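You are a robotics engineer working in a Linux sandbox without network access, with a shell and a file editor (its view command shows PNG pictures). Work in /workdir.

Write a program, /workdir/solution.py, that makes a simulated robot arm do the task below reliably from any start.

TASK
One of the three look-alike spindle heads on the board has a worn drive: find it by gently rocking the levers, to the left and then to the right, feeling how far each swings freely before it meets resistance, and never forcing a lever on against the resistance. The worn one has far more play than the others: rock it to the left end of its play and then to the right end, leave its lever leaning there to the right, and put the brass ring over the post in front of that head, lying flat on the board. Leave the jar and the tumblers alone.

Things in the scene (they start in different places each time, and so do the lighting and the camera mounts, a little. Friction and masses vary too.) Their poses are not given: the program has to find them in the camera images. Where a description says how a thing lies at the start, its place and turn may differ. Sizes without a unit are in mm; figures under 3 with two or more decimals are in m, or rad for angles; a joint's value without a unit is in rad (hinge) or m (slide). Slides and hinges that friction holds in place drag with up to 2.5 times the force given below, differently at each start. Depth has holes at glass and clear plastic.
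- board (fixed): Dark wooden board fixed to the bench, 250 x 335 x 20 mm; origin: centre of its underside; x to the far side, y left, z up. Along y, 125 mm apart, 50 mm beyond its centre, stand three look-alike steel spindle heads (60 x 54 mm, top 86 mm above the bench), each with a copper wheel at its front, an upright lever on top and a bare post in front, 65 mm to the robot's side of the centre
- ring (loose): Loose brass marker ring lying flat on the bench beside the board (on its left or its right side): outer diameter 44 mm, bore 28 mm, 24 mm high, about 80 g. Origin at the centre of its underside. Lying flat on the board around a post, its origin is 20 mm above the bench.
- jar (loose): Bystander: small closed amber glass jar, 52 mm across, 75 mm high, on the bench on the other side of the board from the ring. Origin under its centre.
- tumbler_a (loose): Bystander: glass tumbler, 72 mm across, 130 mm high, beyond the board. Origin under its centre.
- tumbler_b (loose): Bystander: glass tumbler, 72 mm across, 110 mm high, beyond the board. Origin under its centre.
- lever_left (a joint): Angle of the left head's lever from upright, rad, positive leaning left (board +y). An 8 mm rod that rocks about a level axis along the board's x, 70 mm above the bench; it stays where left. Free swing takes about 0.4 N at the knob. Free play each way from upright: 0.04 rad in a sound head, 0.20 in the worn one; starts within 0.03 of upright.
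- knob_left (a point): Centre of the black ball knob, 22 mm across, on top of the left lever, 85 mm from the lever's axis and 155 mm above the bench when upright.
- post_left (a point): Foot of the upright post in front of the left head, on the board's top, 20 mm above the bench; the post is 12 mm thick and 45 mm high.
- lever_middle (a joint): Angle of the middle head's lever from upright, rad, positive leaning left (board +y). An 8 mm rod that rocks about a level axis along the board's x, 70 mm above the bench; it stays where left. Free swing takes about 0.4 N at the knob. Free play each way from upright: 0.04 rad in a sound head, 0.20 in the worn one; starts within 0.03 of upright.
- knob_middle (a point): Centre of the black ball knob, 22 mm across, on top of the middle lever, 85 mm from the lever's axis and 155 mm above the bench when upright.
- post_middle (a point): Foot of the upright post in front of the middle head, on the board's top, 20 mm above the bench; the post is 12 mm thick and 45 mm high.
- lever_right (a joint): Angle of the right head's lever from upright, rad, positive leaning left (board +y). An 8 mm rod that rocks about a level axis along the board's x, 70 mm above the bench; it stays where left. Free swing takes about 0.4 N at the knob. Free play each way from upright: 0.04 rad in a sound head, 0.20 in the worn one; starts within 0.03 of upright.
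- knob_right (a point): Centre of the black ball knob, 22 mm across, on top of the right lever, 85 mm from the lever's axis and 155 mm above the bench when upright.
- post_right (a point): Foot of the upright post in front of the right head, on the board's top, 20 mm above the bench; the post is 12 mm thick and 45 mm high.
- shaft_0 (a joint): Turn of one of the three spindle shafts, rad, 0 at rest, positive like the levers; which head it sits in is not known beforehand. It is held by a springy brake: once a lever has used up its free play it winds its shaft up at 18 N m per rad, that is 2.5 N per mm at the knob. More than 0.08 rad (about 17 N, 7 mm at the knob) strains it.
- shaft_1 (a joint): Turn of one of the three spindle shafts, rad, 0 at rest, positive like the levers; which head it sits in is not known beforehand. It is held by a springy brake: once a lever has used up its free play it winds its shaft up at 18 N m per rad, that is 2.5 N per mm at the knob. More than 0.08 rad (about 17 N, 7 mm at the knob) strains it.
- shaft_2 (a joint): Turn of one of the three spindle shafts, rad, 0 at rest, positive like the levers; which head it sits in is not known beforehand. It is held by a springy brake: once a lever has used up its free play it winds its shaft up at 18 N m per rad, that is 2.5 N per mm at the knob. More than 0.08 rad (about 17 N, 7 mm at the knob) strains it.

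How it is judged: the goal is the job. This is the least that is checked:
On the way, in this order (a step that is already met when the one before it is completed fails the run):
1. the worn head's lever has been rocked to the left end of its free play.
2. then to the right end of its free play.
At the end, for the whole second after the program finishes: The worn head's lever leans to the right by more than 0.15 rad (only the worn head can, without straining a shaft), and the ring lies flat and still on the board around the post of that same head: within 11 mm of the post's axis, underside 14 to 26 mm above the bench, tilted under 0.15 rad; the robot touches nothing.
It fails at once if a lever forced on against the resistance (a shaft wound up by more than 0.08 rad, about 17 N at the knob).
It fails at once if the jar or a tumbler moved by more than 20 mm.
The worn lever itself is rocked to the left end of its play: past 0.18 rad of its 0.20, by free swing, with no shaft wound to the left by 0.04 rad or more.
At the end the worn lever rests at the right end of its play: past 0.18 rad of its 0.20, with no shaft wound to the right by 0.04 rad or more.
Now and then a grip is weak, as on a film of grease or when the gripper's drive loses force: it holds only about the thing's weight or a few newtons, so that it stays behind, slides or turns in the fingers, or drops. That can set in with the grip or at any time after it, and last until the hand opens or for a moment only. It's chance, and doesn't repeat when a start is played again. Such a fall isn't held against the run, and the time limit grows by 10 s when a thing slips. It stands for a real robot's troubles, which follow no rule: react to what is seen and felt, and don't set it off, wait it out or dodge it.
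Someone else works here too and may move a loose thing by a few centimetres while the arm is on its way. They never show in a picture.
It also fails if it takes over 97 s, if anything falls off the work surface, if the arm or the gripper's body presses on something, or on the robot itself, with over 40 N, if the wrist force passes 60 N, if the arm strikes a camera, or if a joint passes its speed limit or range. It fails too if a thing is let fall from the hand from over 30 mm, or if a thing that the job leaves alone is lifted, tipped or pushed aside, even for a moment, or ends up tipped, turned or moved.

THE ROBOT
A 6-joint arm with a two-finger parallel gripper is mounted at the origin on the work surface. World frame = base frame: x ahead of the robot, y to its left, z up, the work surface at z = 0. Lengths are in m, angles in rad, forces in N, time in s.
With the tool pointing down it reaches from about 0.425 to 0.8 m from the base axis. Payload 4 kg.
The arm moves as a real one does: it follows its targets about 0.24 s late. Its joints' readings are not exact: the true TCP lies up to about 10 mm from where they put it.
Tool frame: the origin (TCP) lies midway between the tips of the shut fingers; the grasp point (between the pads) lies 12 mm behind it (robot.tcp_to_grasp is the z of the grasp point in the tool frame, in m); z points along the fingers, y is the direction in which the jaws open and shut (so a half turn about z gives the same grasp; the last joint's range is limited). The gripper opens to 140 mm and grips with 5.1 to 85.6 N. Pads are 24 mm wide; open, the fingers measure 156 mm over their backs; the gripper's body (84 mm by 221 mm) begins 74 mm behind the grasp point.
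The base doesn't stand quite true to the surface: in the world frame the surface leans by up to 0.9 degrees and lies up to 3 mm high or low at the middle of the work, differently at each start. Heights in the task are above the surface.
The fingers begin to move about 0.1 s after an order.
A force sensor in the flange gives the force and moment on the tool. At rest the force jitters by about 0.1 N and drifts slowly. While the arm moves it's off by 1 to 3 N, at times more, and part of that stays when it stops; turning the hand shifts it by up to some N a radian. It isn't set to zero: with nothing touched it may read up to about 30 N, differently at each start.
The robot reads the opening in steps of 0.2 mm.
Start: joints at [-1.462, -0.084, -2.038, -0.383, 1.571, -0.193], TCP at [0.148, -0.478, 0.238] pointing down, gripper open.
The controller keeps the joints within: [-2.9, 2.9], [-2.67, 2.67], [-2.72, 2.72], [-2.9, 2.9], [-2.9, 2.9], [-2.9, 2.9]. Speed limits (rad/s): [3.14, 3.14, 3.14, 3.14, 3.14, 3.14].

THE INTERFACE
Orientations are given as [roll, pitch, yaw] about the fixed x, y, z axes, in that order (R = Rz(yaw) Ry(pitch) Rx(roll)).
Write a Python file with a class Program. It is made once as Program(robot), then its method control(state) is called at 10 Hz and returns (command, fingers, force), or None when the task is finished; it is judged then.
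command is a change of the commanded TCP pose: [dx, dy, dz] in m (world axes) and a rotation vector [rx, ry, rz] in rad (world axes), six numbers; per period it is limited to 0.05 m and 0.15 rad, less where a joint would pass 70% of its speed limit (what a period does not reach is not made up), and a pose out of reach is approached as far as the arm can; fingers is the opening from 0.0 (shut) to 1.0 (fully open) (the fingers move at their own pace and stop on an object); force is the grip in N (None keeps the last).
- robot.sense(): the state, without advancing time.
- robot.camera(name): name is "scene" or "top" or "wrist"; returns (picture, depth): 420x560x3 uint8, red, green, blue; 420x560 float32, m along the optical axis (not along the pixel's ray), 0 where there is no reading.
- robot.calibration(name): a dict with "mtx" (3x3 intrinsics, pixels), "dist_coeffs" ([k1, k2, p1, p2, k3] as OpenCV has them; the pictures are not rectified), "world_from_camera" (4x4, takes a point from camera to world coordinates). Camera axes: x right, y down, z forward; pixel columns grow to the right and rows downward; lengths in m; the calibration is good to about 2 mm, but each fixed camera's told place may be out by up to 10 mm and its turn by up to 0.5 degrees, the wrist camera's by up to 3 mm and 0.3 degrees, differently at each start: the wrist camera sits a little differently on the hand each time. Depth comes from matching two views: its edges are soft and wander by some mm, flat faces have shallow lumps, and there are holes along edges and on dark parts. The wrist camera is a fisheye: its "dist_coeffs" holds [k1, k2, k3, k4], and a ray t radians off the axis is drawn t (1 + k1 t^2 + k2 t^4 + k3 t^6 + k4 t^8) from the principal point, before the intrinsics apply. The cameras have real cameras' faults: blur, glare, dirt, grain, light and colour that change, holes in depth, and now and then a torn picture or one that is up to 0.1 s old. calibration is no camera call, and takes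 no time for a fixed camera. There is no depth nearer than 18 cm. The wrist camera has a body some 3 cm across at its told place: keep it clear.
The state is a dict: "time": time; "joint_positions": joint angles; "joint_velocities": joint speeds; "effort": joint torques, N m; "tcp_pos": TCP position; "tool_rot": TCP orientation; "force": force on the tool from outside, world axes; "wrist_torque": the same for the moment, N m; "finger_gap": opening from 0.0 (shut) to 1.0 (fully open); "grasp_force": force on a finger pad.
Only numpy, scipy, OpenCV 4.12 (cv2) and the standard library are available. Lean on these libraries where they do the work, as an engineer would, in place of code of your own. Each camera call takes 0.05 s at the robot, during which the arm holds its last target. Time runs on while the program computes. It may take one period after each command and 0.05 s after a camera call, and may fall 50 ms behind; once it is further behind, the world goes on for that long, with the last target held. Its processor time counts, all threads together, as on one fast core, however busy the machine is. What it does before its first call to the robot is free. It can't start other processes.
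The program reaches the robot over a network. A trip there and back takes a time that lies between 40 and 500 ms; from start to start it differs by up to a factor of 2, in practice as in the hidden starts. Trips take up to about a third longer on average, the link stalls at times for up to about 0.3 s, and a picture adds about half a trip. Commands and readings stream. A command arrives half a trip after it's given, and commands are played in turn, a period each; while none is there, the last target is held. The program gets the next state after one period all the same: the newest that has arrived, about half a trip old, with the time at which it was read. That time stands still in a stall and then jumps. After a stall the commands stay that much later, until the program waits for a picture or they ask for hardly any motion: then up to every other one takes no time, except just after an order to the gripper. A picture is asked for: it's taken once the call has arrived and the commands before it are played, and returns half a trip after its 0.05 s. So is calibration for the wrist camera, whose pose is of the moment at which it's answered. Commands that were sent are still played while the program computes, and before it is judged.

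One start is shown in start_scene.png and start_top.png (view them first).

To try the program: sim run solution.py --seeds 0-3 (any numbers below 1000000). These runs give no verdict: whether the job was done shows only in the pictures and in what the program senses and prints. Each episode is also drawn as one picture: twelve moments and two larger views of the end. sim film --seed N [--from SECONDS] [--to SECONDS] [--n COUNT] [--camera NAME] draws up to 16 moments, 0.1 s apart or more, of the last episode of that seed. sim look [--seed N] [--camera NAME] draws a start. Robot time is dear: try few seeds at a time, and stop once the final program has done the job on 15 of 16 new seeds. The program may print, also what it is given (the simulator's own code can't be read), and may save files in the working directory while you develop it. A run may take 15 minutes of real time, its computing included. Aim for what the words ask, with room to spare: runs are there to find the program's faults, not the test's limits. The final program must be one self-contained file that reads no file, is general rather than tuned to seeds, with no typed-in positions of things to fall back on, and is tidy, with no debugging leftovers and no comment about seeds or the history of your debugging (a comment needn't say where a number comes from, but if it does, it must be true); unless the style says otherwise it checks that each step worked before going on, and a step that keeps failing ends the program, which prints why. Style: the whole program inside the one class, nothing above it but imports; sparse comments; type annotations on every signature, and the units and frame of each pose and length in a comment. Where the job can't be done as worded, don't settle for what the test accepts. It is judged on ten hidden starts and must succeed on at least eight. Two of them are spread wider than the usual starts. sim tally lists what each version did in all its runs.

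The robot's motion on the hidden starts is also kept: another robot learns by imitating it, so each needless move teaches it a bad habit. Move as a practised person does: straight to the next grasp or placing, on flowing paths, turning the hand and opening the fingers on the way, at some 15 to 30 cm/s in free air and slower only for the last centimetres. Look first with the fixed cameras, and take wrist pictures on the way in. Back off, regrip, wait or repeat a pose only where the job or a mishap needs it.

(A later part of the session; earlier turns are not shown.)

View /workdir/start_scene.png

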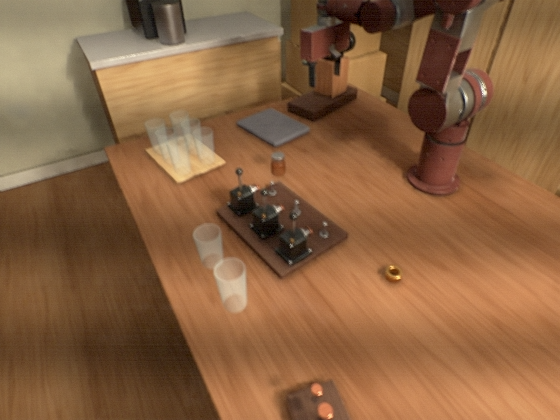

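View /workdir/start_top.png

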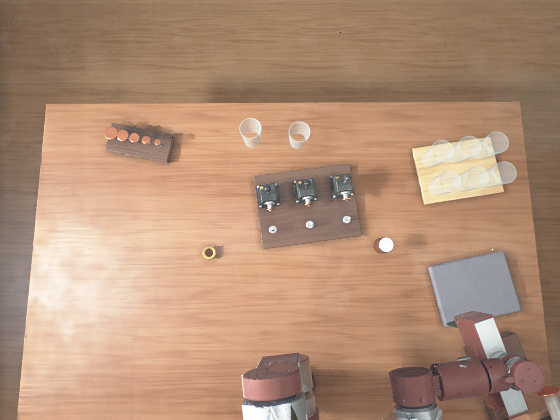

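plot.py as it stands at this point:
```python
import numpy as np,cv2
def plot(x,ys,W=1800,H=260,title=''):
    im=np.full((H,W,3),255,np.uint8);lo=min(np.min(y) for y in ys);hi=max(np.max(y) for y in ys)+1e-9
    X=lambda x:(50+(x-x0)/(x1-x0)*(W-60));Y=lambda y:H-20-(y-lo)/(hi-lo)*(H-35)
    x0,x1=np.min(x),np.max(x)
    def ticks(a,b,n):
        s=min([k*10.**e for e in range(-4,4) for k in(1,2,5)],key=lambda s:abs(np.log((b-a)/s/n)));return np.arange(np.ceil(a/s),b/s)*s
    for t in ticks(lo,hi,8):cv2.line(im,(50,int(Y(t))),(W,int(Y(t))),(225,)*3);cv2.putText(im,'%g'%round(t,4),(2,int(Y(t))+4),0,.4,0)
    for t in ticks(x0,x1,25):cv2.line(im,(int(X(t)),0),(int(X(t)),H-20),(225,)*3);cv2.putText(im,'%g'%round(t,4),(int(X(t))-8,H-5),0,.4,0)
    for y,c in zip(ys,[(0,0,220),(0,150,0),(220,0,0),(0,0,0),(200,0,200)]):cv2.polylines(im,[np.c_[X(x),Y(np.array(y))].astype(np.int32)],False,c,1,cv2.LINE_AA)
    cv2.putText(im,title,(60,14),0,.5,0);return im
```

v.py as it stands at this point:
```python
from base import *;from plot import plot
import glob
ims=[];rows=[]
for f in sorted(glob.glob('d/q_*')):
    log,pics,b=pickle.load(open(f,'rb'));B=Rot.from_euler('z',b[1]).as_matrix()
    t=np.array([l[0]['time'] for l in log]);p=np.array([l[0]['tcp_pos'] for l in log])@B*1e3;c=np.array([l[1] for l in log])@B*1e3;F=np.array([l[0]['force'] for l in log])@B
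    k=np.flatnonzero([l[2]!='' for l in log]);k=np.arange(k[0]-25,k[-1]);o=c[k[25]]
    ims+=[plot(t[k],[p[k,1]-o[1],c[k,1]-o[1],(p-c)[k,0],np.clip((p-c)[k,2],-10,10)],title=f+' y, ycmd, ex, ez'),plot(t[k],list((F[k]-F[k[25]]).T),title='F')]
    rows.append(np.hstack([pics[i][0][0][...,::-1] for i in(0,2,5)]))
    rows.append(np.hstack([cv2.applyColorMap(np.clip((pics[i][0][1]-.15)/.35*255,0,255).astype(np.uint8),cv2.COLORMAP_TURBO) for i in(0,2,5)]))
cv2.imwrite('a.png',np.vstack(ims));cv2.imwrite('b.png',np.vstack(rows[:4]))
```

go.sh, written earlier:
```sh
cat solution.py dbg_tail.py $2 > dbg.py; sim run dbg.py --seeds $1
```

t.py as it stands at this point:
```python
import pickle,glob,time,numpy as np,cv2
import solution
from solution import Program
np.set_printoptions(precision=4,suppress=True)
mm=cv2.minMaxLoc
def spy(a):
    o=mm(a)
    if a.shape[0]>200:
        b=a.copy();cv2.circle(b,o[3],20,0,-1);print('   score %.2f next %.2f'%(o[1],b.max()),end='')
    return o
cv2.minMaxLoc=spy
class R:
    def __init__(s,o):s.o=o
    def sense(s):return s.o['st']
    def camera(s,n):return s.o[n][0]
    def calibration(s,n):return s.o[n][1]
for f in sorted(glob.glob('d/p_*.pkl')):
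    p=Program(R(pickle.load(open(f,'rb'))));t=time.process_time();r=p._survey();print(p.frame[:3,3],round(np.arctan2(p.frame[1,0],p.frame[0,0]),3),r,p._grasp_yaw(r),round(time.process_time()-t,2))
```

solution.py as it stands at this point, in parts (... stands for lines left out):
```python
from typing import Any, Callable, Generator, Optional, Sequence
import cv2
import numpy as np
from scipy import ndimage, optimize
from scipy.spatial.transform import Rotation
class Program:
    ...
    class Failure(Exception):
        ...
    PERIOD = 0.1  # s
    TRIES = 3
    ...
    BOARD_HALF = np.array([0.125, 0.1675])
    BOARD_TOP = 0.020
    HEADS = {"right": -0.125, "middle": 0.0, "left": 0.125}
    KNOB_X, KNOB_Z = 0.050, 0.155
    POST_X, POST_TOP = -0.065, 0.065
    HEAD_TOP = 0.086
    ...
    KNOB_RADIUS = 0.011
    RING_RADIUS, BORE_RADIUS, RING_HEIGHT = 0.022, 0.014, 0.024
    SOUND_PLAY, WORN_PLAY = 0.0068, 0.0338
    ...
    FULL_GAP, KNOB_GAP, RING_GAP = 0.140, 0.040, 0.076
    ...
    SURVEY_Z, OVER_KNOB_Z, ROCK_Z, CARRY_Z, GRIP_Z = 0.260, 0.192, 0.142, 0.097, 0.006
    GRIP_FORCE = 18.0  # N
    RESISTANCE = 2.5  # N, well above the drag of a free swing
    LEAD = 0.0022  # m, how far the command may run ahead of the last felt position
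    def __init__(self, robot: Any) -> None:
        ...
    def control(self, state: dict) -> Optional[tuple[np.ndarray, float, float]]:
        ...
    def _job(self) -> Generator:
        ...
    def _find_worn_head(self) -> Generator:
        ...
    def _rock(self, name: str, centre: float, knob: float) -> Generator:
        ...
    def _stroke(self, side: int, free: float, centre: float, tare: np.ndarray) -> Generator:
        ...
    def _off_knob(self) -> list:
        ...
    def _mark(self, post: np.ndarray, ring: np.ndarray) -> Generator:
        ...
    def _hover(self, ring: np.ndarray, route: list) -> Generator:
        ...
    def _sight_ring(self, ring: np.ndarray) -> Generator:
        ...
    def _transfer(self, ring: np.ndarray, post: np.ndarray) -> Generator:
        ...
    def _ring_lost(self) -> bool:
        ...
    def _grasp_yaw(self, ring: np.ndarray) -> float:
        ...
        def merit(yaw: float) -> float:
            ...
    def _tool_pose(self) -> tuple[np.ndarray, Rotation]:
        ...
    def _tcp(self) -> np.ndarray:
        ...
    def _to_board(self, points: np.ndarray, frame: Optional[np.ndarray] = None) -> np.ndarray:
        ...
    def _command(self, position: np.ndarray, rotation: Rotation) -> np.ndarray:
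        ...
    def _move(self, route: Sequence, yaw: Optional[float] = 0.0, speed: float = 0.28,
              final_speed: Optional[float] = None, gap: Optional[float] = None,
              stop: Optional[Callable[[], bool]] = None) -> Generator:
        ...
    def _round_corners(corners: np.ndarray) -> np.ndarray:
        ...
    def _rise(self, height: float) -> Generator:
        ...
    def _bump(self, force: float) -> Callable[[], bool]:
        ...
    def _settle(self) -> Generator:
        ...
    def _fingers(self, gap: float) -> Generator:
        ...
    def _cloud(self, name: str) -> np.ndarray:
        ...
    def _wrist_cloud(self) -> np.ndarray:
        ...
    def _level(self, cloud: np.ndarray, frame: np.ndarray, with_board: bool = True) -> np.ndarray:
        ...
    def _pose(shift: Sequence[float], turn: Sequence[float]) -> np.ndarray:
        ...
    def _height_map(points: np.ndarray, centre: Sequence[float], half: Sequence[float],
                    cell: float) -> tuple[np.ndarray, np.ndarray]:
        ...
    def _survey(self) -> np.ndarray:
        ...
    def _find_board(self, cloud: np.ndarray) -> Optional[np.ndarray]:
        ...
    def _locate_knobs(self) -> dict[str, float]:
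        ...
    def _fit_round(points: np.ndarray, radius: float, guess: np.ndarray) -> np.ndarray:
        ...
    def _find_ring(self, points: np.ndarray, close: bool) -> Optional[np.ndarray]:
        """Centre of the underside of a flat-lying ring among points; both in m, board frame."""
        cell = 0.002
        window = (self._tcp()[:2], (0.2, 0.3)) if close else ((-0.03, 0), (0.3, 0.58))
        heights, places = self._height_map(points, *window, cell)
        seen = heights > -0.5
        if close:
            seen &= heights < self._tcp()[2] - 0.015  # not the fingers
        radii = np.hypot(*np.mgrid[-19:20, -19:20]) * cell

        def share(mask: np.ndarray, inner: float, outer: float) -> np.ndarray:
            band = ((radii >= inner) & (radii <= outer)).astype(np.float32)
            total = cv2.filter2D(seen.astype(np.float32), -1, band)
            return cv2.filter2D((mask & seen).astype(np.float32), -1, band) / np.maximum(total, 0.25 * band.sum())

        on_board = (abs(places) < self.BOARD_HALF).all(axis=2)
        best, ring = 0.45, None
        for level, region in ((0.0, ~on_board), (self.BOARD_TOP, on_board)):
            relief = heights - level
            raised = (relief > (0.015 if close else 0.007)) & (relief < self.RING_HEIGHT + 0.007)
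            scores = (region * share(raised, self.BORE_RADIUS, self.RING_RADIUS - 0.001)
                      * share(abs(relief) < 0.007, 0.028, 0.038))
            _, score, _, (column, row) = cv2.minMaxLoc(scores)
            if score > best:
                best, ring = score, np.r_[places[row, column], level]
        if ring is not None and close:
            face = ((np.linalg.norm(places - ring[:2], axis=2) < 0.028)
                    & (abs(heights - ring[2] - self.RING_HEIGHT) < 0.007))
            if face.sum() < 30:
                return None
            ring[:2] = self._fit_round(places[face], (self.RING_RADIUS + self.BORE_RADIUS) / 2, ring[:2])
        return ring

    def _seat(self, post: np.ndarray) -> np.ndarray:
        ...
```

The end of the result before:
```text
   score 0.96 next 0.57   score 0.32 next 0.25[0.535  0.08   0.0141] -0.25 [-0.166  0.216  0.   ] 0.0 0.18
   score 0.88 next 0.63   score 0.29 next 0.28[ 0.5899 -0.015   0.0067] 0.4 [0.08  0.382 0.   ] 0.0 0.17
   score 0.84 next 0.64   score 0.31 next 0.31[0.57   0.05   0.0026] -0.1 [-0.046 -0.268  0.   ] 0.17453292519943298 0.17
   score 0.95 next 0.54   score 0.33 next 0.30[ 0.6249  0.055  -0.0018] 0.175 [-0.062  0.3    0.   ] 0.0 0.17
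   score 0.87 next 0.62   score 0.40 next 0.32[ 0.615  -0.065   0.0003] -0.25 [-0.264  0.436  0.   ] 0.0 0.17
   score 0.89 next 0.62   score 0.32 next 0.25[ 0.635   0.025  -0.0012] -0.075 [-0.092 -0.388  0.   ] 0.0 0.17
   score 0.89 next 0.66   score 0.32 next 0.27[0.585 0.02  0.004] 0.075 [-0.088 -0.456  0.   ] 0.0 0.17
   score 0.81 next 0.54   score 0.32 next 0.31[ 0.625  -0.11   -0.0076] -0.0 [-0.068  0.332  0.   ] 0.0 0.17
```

```bash
cd /workdir; sed -i 's/((-0.03, 0), (0.3, 0.58))/((-0.05, 0), (0.38, 0.62))/' solution.py
sed -i "s/print('   score %.2f next %.2f'%(o\[1\],b.max()),end='')/print('   score %.2f next %.2f'%(o[1],b.max()),np.array(mm(b)[3][::-1])*2-(430,620),end='');S.append(a)/; s/^mm=/S=[];mm=/" t.py; echo "cv2.imwrite('a.png',np.vstack([np.hstack(S[i:i+6:2]) for i in (0,6)])*255)" >> t.py; python3 t.py; bash go.sh 0-2
```

View /workdir/a.png

```text
   score 0.96 next 0.57 [ 208 -540]   score 0.32 next 0.25 [ -56 -118][0.535  0.08   0.0141] -0.25 [-0.166  0.216  0.   ] 0.0 0.6
   score 0.88 next 0.63 [-178 -446]   score 0.29 next 0.28 [ 4 98][ 0.5899 -0.015   0.0067] 0.4 [0.08  0.382 0.   ] 0.0 0.66
   score 0.84 next 0.64 [ 102 -532]   score 0.31 next 0.31 [  76 -110][0.57   0.05   0.0026] -0.1 [-0.046 -0.268  0.   ] 0.17453292519943298 0.64
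   score 0.95 next 0.54 [-124 -524]   score 0.33 next 0.30 [  82 -112][ 0.6249  0.055  -0.0018] 0.175 [-0.062  0.3    0.   ] 0.0 0.66
   score 0.87 next 0.65 [ 252 -360]   score 0.40 next 0.32 [ -58 -118][ 0.615  -0.065   0.0003] -0.25 [-0.264  0.436  0.   ] 0.0 0.69
   score 0.89 next 0.62 [ 156 -482]   score 0.32 next 0.25 [ 6 36][ 0.635   0.025  -0.0012] -0.075 [-0.092 -0.388  0.   ] 0.0 0.67
   score 0.89 next 0.66 [ -20 -514]   score 0.32 next 0.27 [68 82][0.585 0.02  0.004] 0.075 [-0.088 -0.456  0.   ] 0.0 0.67
   score 0.81 next 0.54 [ -36 -404]   score 0.32 next 0.31 [-58 138][ 0.625  -0.11   -0.0076] -0.0 [-0.068  0.332  0.   ] 0.0 0.66
seed 0: ran (51.9 s, 0.3 s of it while the program computed)
  peaks (forces smoothed over 0.04 s; joint_speed as a share of its limit): {'wrist_N': 6.33, 'joint_speed': 0.28}
  printed:
      [0.2] ring {'close': False} [-166.  216.    0.]
    The right knob swings freely over 9.0 mm.
    The middle knob swings freely over 9.6 mm.
    The left knob swings freely over 35.7 mm.
      [39.6] ring {'close': True} [-165.3  218.2    0. ]
      [44.0] seat [0.2 0.7 6. ] shift [2.4 3.  1. ] gap 42.9
      [47.9] ring {'close': True} [-63.9 124.7  20. ]
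    Done: the left head is worn, and the ring lies around its post.
      [47.9] board [536.8  81.1] ends/peakN [(14.4, 3.9), (-12.6, 3.1), (15.2, 3.7), (-12.4, 3.1), (27.4, 3.7), (-26.3, 4.0)]
      [50.5] levers [-0.087, -0.092, -0.263]
    d/r_66715.pkl
seed 1: ran (36.12 s, 0.25 s of it while the program computed)
  peaks (forces smoothed over 0.04 s; joint_speed as a share of its limit): {'wrist_N': 5.21, 'joint_speed': 0.31}
  printed:
      [0.2] ring {'close': False} [-62. 300.   0.]
    The right knob swings freely over 37.1 mm.
      [23.1] ring {'close': True} [-55.3 305.5   0. ]
      [28.5] seat [ 0.4 -2.2  6. ] shift [0.4 1.1 0.4] gap 43.7
      [32.2] ring {'close': True} [ -64.5 -125.7   20. ]
    Done: the right head is worn, and the ring lies around its post.
      [32.2] board [635.9  39.2] ends/peakN [(24.7, 3.7), (-30.4, 3.4)]
      [34.8] levers [-0.198, 0.053, 0.038]
    d/r_47845.pkl
seed 2: ran (34.5 s, 0.37 s of it while the program computed)
  peaks (forces smoothed over 0.04 s; joint_speed as a share of its limit): {'wrist_N': 5.05, 'joint_speed': 0.44}; upsets: ['ring was moved 19 mm at 16.9 s']
  printed:
      [0.2] ring {'close': False} [ -46. -268.    0.]
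    The right knob swings freely over 36.4 mm.
      [21.1] ring {'close': True} [ -23.6 -275.8    0. ]
      [26.3] seat [0.1 0.5 6. ] shift [ 0.5 -1.3  1.8] gap 42.7
      [30.2] ring {'close': True} [ -64.6 -125.3   20. ]
    Done: the right head is worn, and the ring lies around its post.
      [30.2] board [563.5  46.1] ends/peakN [(27.6, 3.7), (-26.8, 3.7)]
      [33.1] levers [-0.202, 0.01, 0.03]
    d/r_01810.pkl
seed 0 drawn, picture: /workdir/pics/film_14_0.png
seed 1 drawn, picture: /workdir/pics/film_14_1.png
seed 2 drawn, picture: /workdir/pics/film_14_2.png
3 run
[ WARN:0@1.692] global loadsave.cpp:1063 imwrite_ Unsupported depth image for selected encoder is fallbacked to CV_8U.
```

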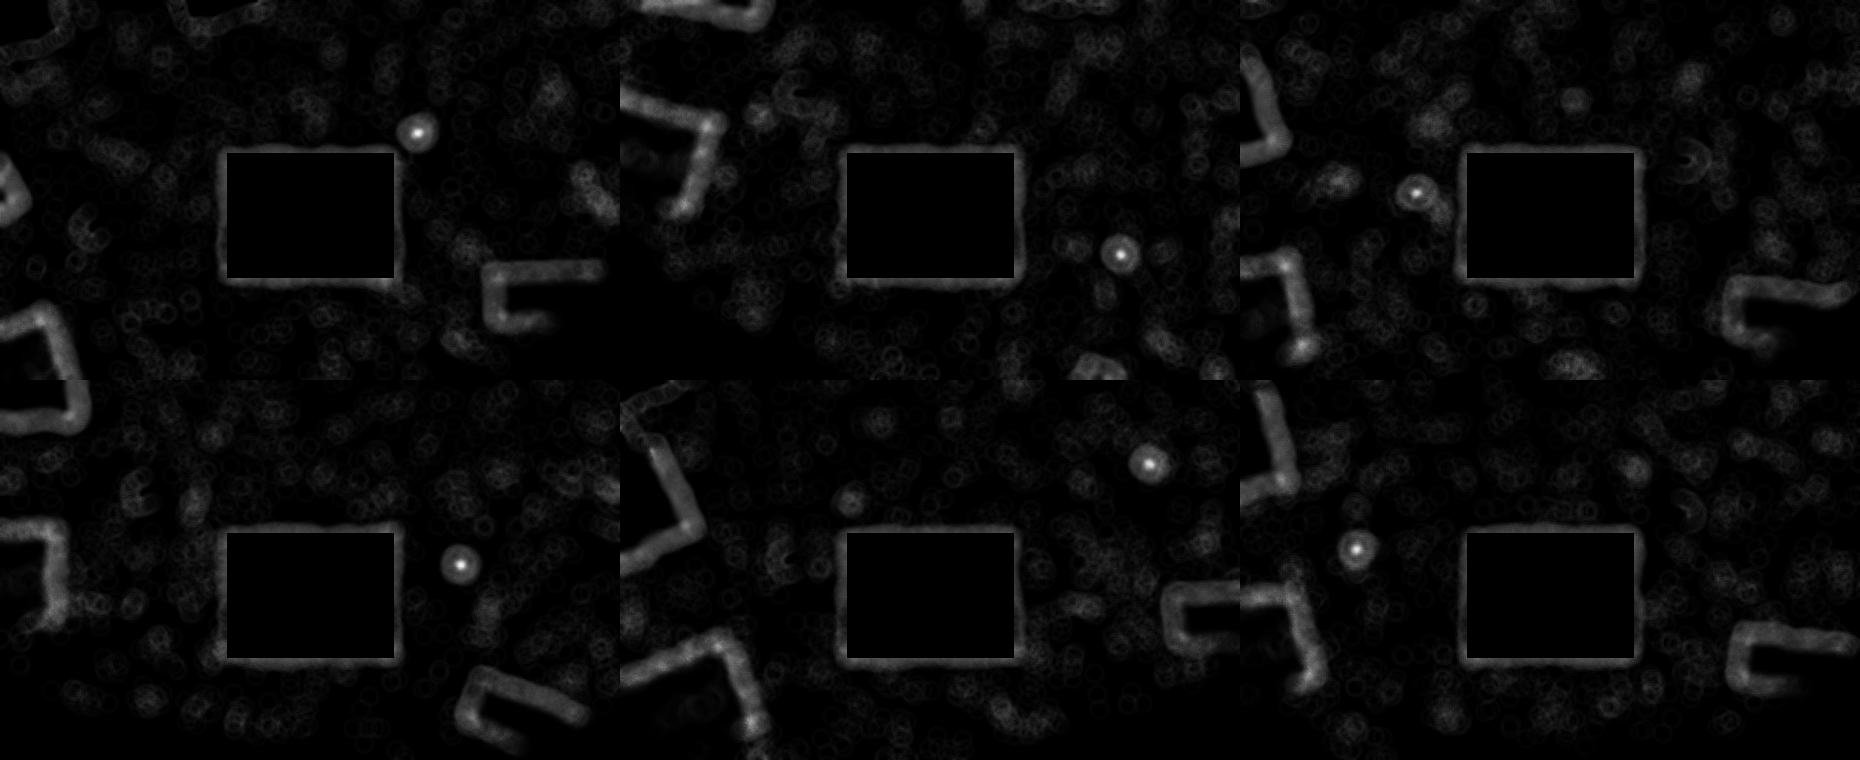

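```bash
cd /workdir; cat > v.py <<'E'
import sys,pickle,numpy as np,cv2;from plot import plot
ims=[];rows=[]
for f in sys.argv[1:]:
    log,pics,cal,cl=pickle.load(open('d/r_%s.pkl'%f,'rb'));Fr=log[-1][2]
    t=np.array([l[0]['time'] for l in log]);p=(np.array([l[0]['tcp_pos'] for l in log])-Fr[:3,3])@Fr[:3,:3]*1e3;F=np.array([l[0]['force'] for l in log])@Fr[:3,:3]
    ims+=[plot(t,list(np.clip(p,-300,400).T)+[[l[0]['finger_gap']*140 for l in log]],H=380,title=f),plot(t,list((F-F[60]).T)+[[l[0]['grasp_force']/4 for l in log]],H=200)]
    w=[p for p in pics if p[0]=='wrist'][1:7];w+=[w[-1]]*(-len(w)%3)
    for i in range(0,len(w) if len(sys.argv)<3 else 3,3):
        rows.append(np.hstack([p[1][0][:350,:,::-1] for p in w[i:i+3]]))
        rows.append(np.hstack([cv2.applyColorMap(np.clip((p[1][1][:350]-.15)/.2*255,0,255).astype(np.uint8),cv2.COLORMAP_TURBO) for p in w[i:i+3]]))
cv2.imwrite('a.png',np.vstack(ims));cv2.imwrite('b.png',np.vstack(rows[:4]))
E
python3 v.py 66715 01810
cat > t2.py <<'E'
import pickle,glob,cv2,numpy as np
from solution import Program as P
np.set_printoptions(precision=1,suppress=True)
o=[]
for f in sorted(glob.glob('d/p_*.pkl')):
    im=cv2.GaussianBlur(pickle.load(open(f,'rb'))['top'][0][0].astype(np.float32),(0,0),.7)
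    y=im@[-1,2,-1]/(im.sum(2)+30);o.append(np.clip((y-np.median(y))*1000+60,0,255)[90:330,60:520])
cv2.imwrite('c.png',np.vstack([np.hstack(o[:4]),np.hstack(o[4:])]).astype(np.uint8))
for f in glob.glob('d/r_*'):
    cl=pickle.load(open(f,'rb'))[3]
    for pts,tcp in cl[2:4]:
        print(f,tcp*1e3,end=' ')
        for y in(-.125,0,.125):
            q=pts[(abs(pts[:,2]-.05)<.008)&(np.hypot(pts[:,0]+.065,pts[:,1]-y)<.012),:2].astype(float)
            if len(q)>30:
                m=np.median(q,0);a=m-tcp[:2]-(.077,0)
                print(len(q),m*1e3,P._fit_round(q,.006,m+.005*a/np.linalg.norm(a))*1e3,end=' | ')
        print()
E
python3 t2.py
```

View /workdir/a.png

View /workdir/b.png

View /workdir/c.png

```text
d/r_01810.pkl [ -65.4 -124.8   95.2] 191 [-61.8  -4.5] [-65.2  -0.1] | 36 [-64.9 120.5] [-64.7 125.9] | 
d/r_01810.pkl [ -64.7 -124.4   96.7] 136 [ -61.1 -123.5] [ -66.5 -123.9] | 159 [-62.3  -3.2] [-66.1   1.2] | 57 [-64.9 121.3] [-66.8 126.6] | 
d/r_47845.pkl [ -65.4 -125.4   95. ] 178 [-62.3  -2.1] [-65.5   2.5] | 
d/r_47845.pkl [ -64.7 -127.6   96.8] 128 [ -60.6 -123.9] [ -66.  -124.1] | 172 [-63.3  -2.1] [-66.4   2.4] | 
d/r_66715.pkl [-65.3 124.9  96.3] 199 [-61.6   6. ] [-63.9   0.9] | 
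d/r_66715.pkl [-64.4 125.3  96.8] 182 [-62.7   3.3] [-65.9  -1.9] | 133 [-60.9 122.5] [-66.3 122.3] |
```

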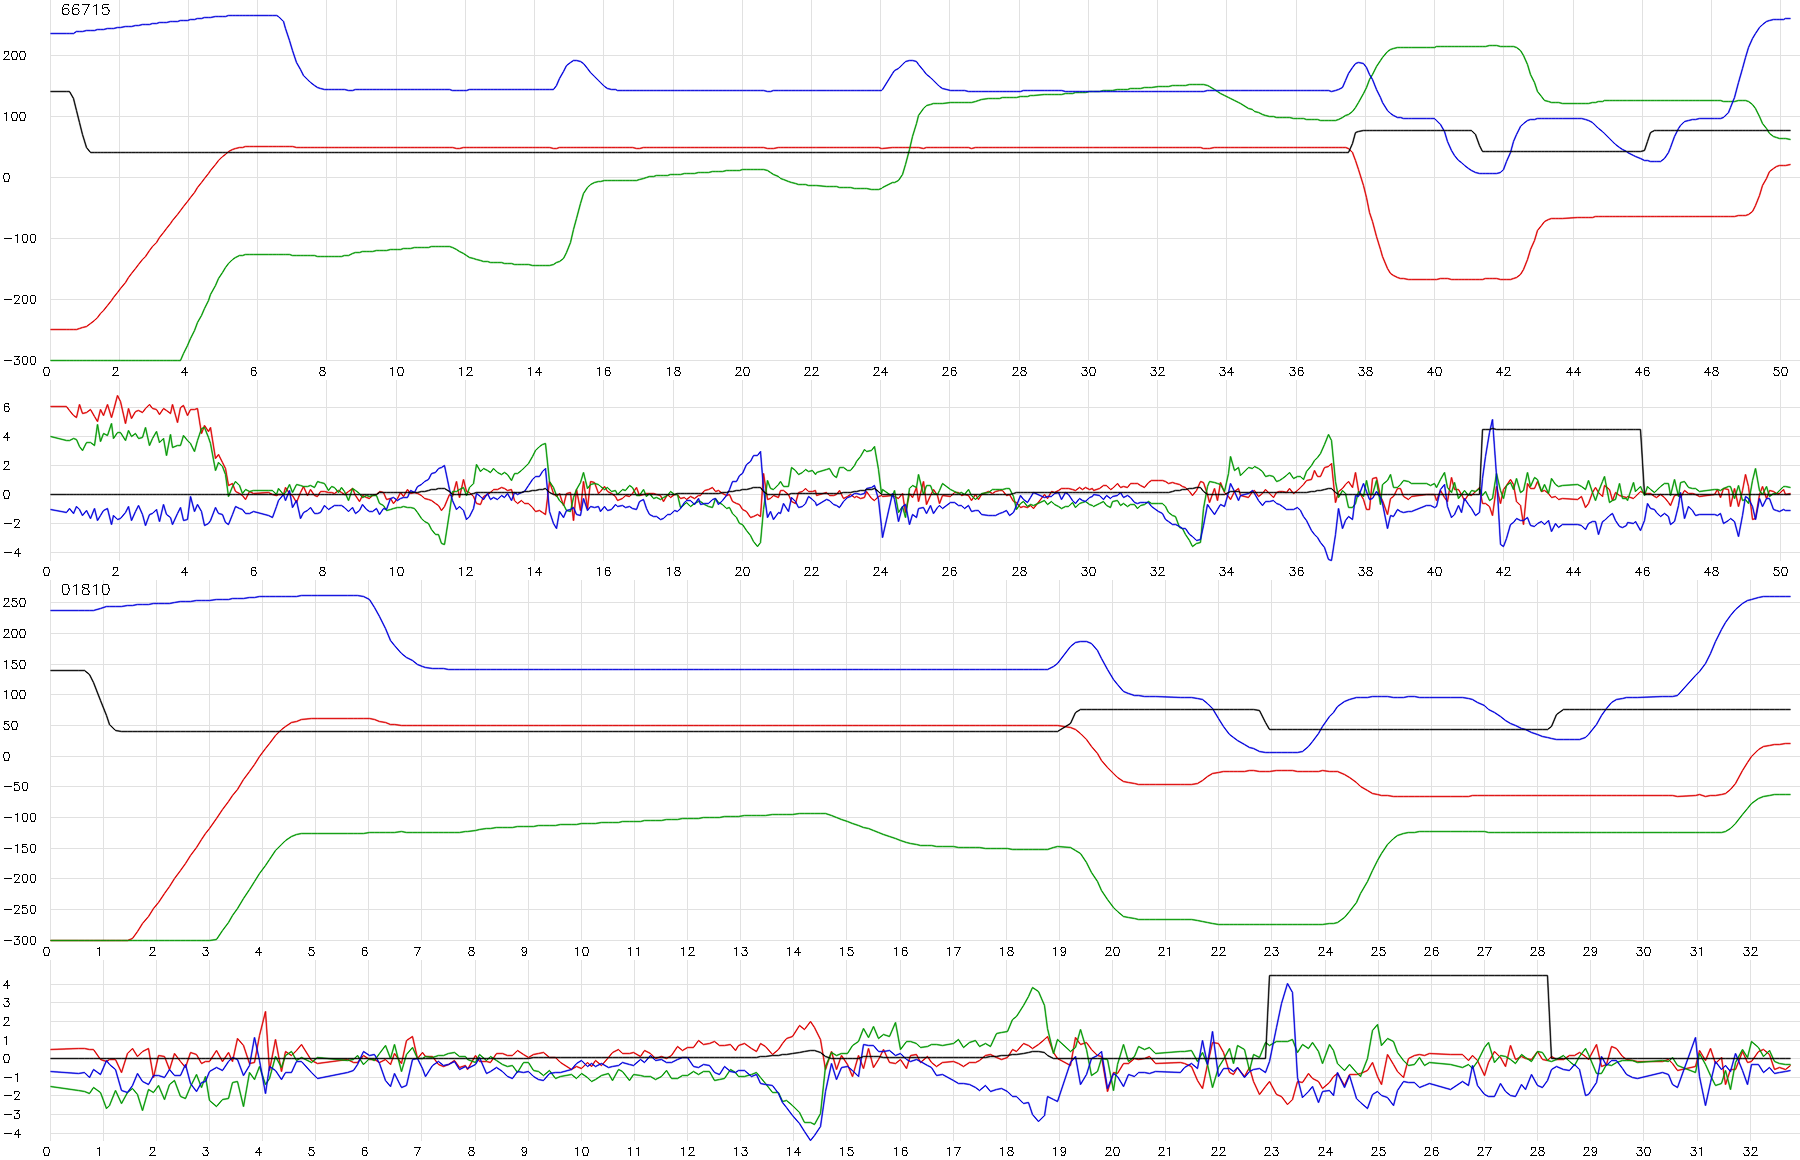

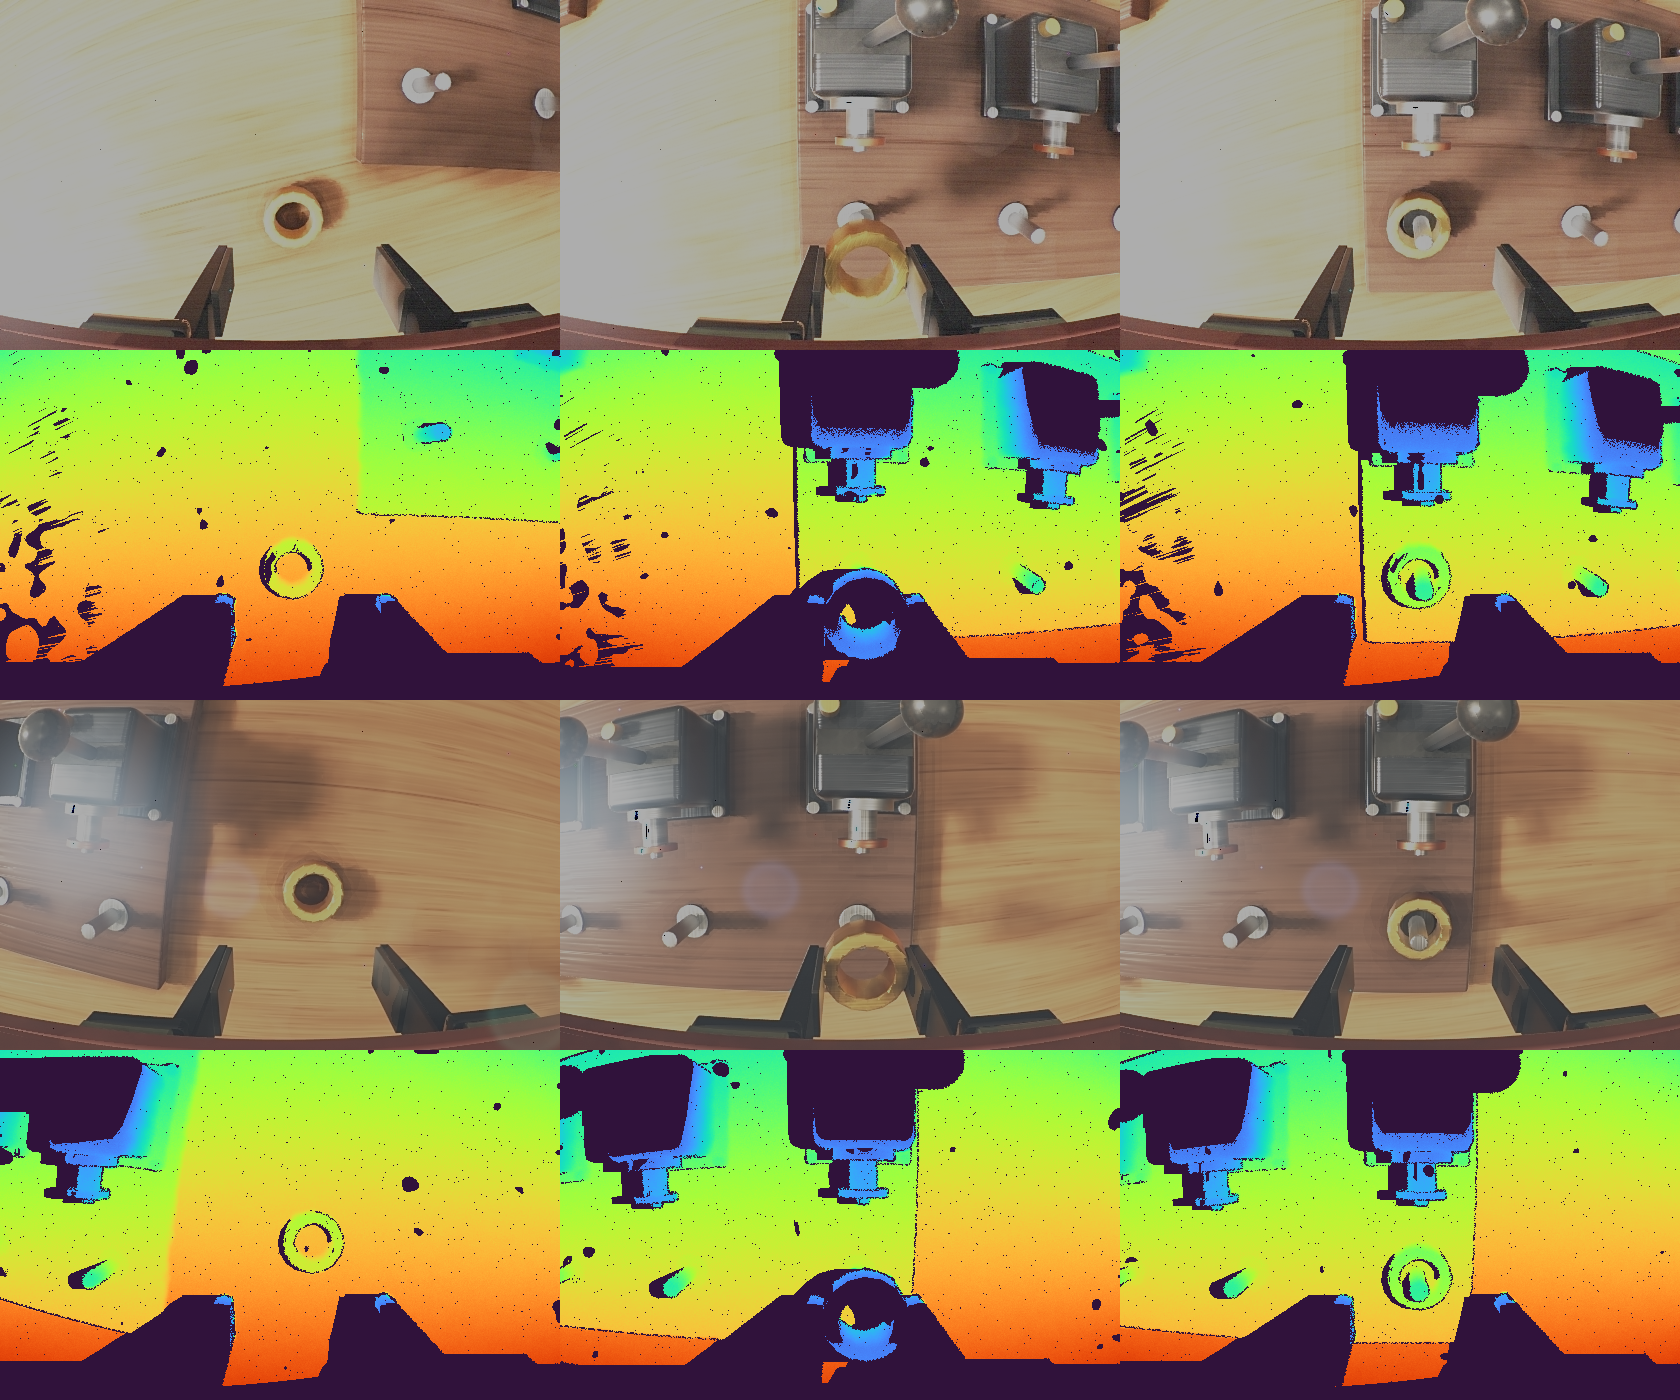

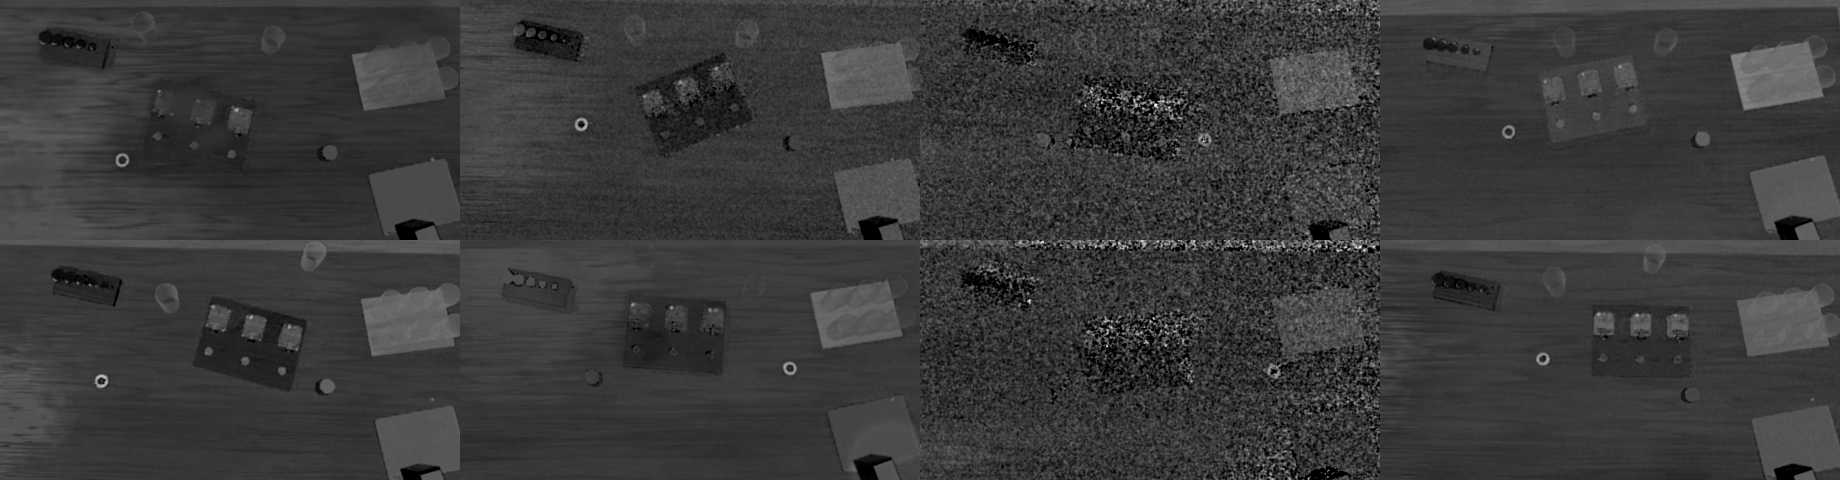

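```bash
cd /workdir; python3 - <<'E'
import pickle,numpy as np
log=pickle.load(open('d/r_66715.pkl','rb'))[0];Fr=log[-1][2]
for l in log:
    s=l[0]
    if 19<s['time']<24.6: print('%.2f y %.1f cmd %.1f F %.2f pad %.3f gap %.1f'%(s['time'],(s['tcp_pos']-Fr[:3,3])@Fr[:3,1]*1e3,(l[1]-Fr[:3,3])@Fr[:3,1]*1e3,(s['force']-log[60][0]['force'])@Fr[:3,1],s['grasp_force'],s['finger_gap']*140))
E
```

```text
19.03 y 8.2 cmd 10.4 F -0.83 pad 0.301 gap 40.0
19.12 y 8.6 cmd 10.8 F -0.91 pad 0.302 gap 40.0
19.23 y 9.0 cmd 11.2 F -0.29 pad 0.297 gap 40.0
19.32 y 9.3 cmd 11.5 F -0.56 pad 0.332 gap 40.0
19.43 y 9.7 cmd 11.9 F -0.73 pad 0.418 gap 40.0
19.53 y 10.1 cmd 12.3 F -0.99 pad 0.545 gap 40.0
19.62 y 10.4 cmd 12.6 F -0.90 pad 0.652 gap 40.0
19.72 y 10.8 cmd 13.0 F -1.32 pad 0.781 gap 40.0
19.83 y 11.1 cmd 13.3 F -1.62 pad 0.938 gap 40.0
19.92 y 11.4 cmd 13.6 F -2.00 pad 1.073 gap 40.0
20.02 y 11.8 cmd 14.0 F -2.07 pad 1.234 gap 40.0
20.13 y 12.2 cmd 13.0 F -2.50 pad 1.423 gap 40.0
20.23 y 12.5 cmd 11.0 F -2.83 pad 1.588 gap 40.0
20.33 y 12.9 cmd 8.0 F -3.27 pad 1.817 gap 40.0
20.43 y 13.0 cmd 5.0 F -3.58 pad 1.829 gap 40.0
20.52 y 13.1 cmd 2.0 F -3.31 pad 1.766 gap 40.0
20.61 y 12.5 cmd -1.0 F -1.07 pad 0.821 gap 40.0
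20.73 y 10.4 cmd -4.0 F 0.92 pad 0.000 gap 40.0
20.82 y 8.1 cmd -7.0 F 0.37 pad 0.000 gap 40.0
20.91 y 5.2 cmd -9.8 F 0.34 pad 0.000 gap 40.0
21.03 y 1.1 cmd -11.4 F 0.67 pad 0.000 gap 40.0
21.12 y -1.6 cmd -12.2 F 0.91 pad 0.000 gap 40.0
21.19 y -3.9 cmd -12.8 F 0.57 pad 0.000 gap 40.0
21.32 y -7.6 cmd -13.2 F 0.55 pad 0.000 gap 40.0
21.41 y -9.1 cmd -13.2 F 1.83 pad 0.301 gap 40.0
21.53 y -10.7 cmd -13.2 F 1.61 pad 0.335 gap 40.0
21.63 y -11.7 cmd -13.8 F 1.35 pad 0.331 gap 40.0
21.73 y -12.4 cmd -14.4 F 1.50 pad 0.323 gap 40.0
21.82 y -12.8 cmd -15.0 F 1.68 pad 0.321 gap 40.0
21.92 y -13.0 cmd -15.2 F 1.56 pad 0.327 gap 40.0
22.03 y -13.5 cmd -15.7 F 1.61 pad 0.317 gap 40.0
22.11 y -13.9 cmd -16.1 F 1.35 pad 0.314 gap 40.0
22.15 y -14.1 cmd -16.3 F 1.49 pad 0.313 gap 40.0
22.15 y -14.1 cmd -16.3 F 1.49 pad 0.313 gap 40.0
22.43 y -15.3 cmd -16.9 F 1.73 pad 0.306 gap 40.0
22.52 y -15.5 cmd -17.5 F 1.78 pad 0.306 gap 40.0
22.63 y -15.8 cmd -18.0 F 1.27 pad 0.301 gap 40.0
22.73 y -16.1 cmd -18.3 F 1.18 pad 0.302 gap 40.0
22.82 y -16.4 cmd -18.6 F 1.86 pad 0.301 gap 40.0
22.93 y -16.9 cmd -19.1 F 1.87 pad 0.363 gap 40.0
23.02 y -17.3 cmd -19.5 F 1.61 pad 0.453 gap 40.0
23.12 y -17.6 cmd -19.8 F 1.67 pad 0.543 gap 40.0
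23.23 y -17.9 cmd -20.1 F 1.95 pad 0.667 gap 40.0
23.30 y -18.2 cmd -20.4 F 2.25 pad 0.756 gap 40.0
23.42 y -18.6 cmd -20.8 F 2.57 pad 0.917 gap 40.0
23.53 y -18.9 cmd -17.6 F 3.07 pad 1.074 gap 40.0
23.59 y -19.1 cmd -12.1 F 2.98 pad 1.167 gap 40.0
23.73 y -19.5 cmd -9.9 F 3.04 pad 1.371 gap 40.0
23.81 y -19.7 cmd -9.6 F 3.27 pad 1.454 gap 40.0
23.93 y -19.7 cmd -5.8 F 1.69 pad 0.826 gap 40.0
24.03 y -17.9 cmd 7.4 F 0.04 pad 0.000 gap 40.0
24.06 y -17.1 cmd 28.8 F 0.30 pad 0.000 gap 40.0
24.06 y -17.1 cmd 55.2 F 0.30 pad 0.000 gap 40.0
24.33 y -9.5 cmd 81.8 F -0.15 pad 0.000 gap 40.0
24.41 y -8.0 cmd 103.6 F 0.28 pad 0.000 gap 40.0
24.50 y -6.0 cmd 117.4 F -1.27 pad 0.000 gap 40.0
```

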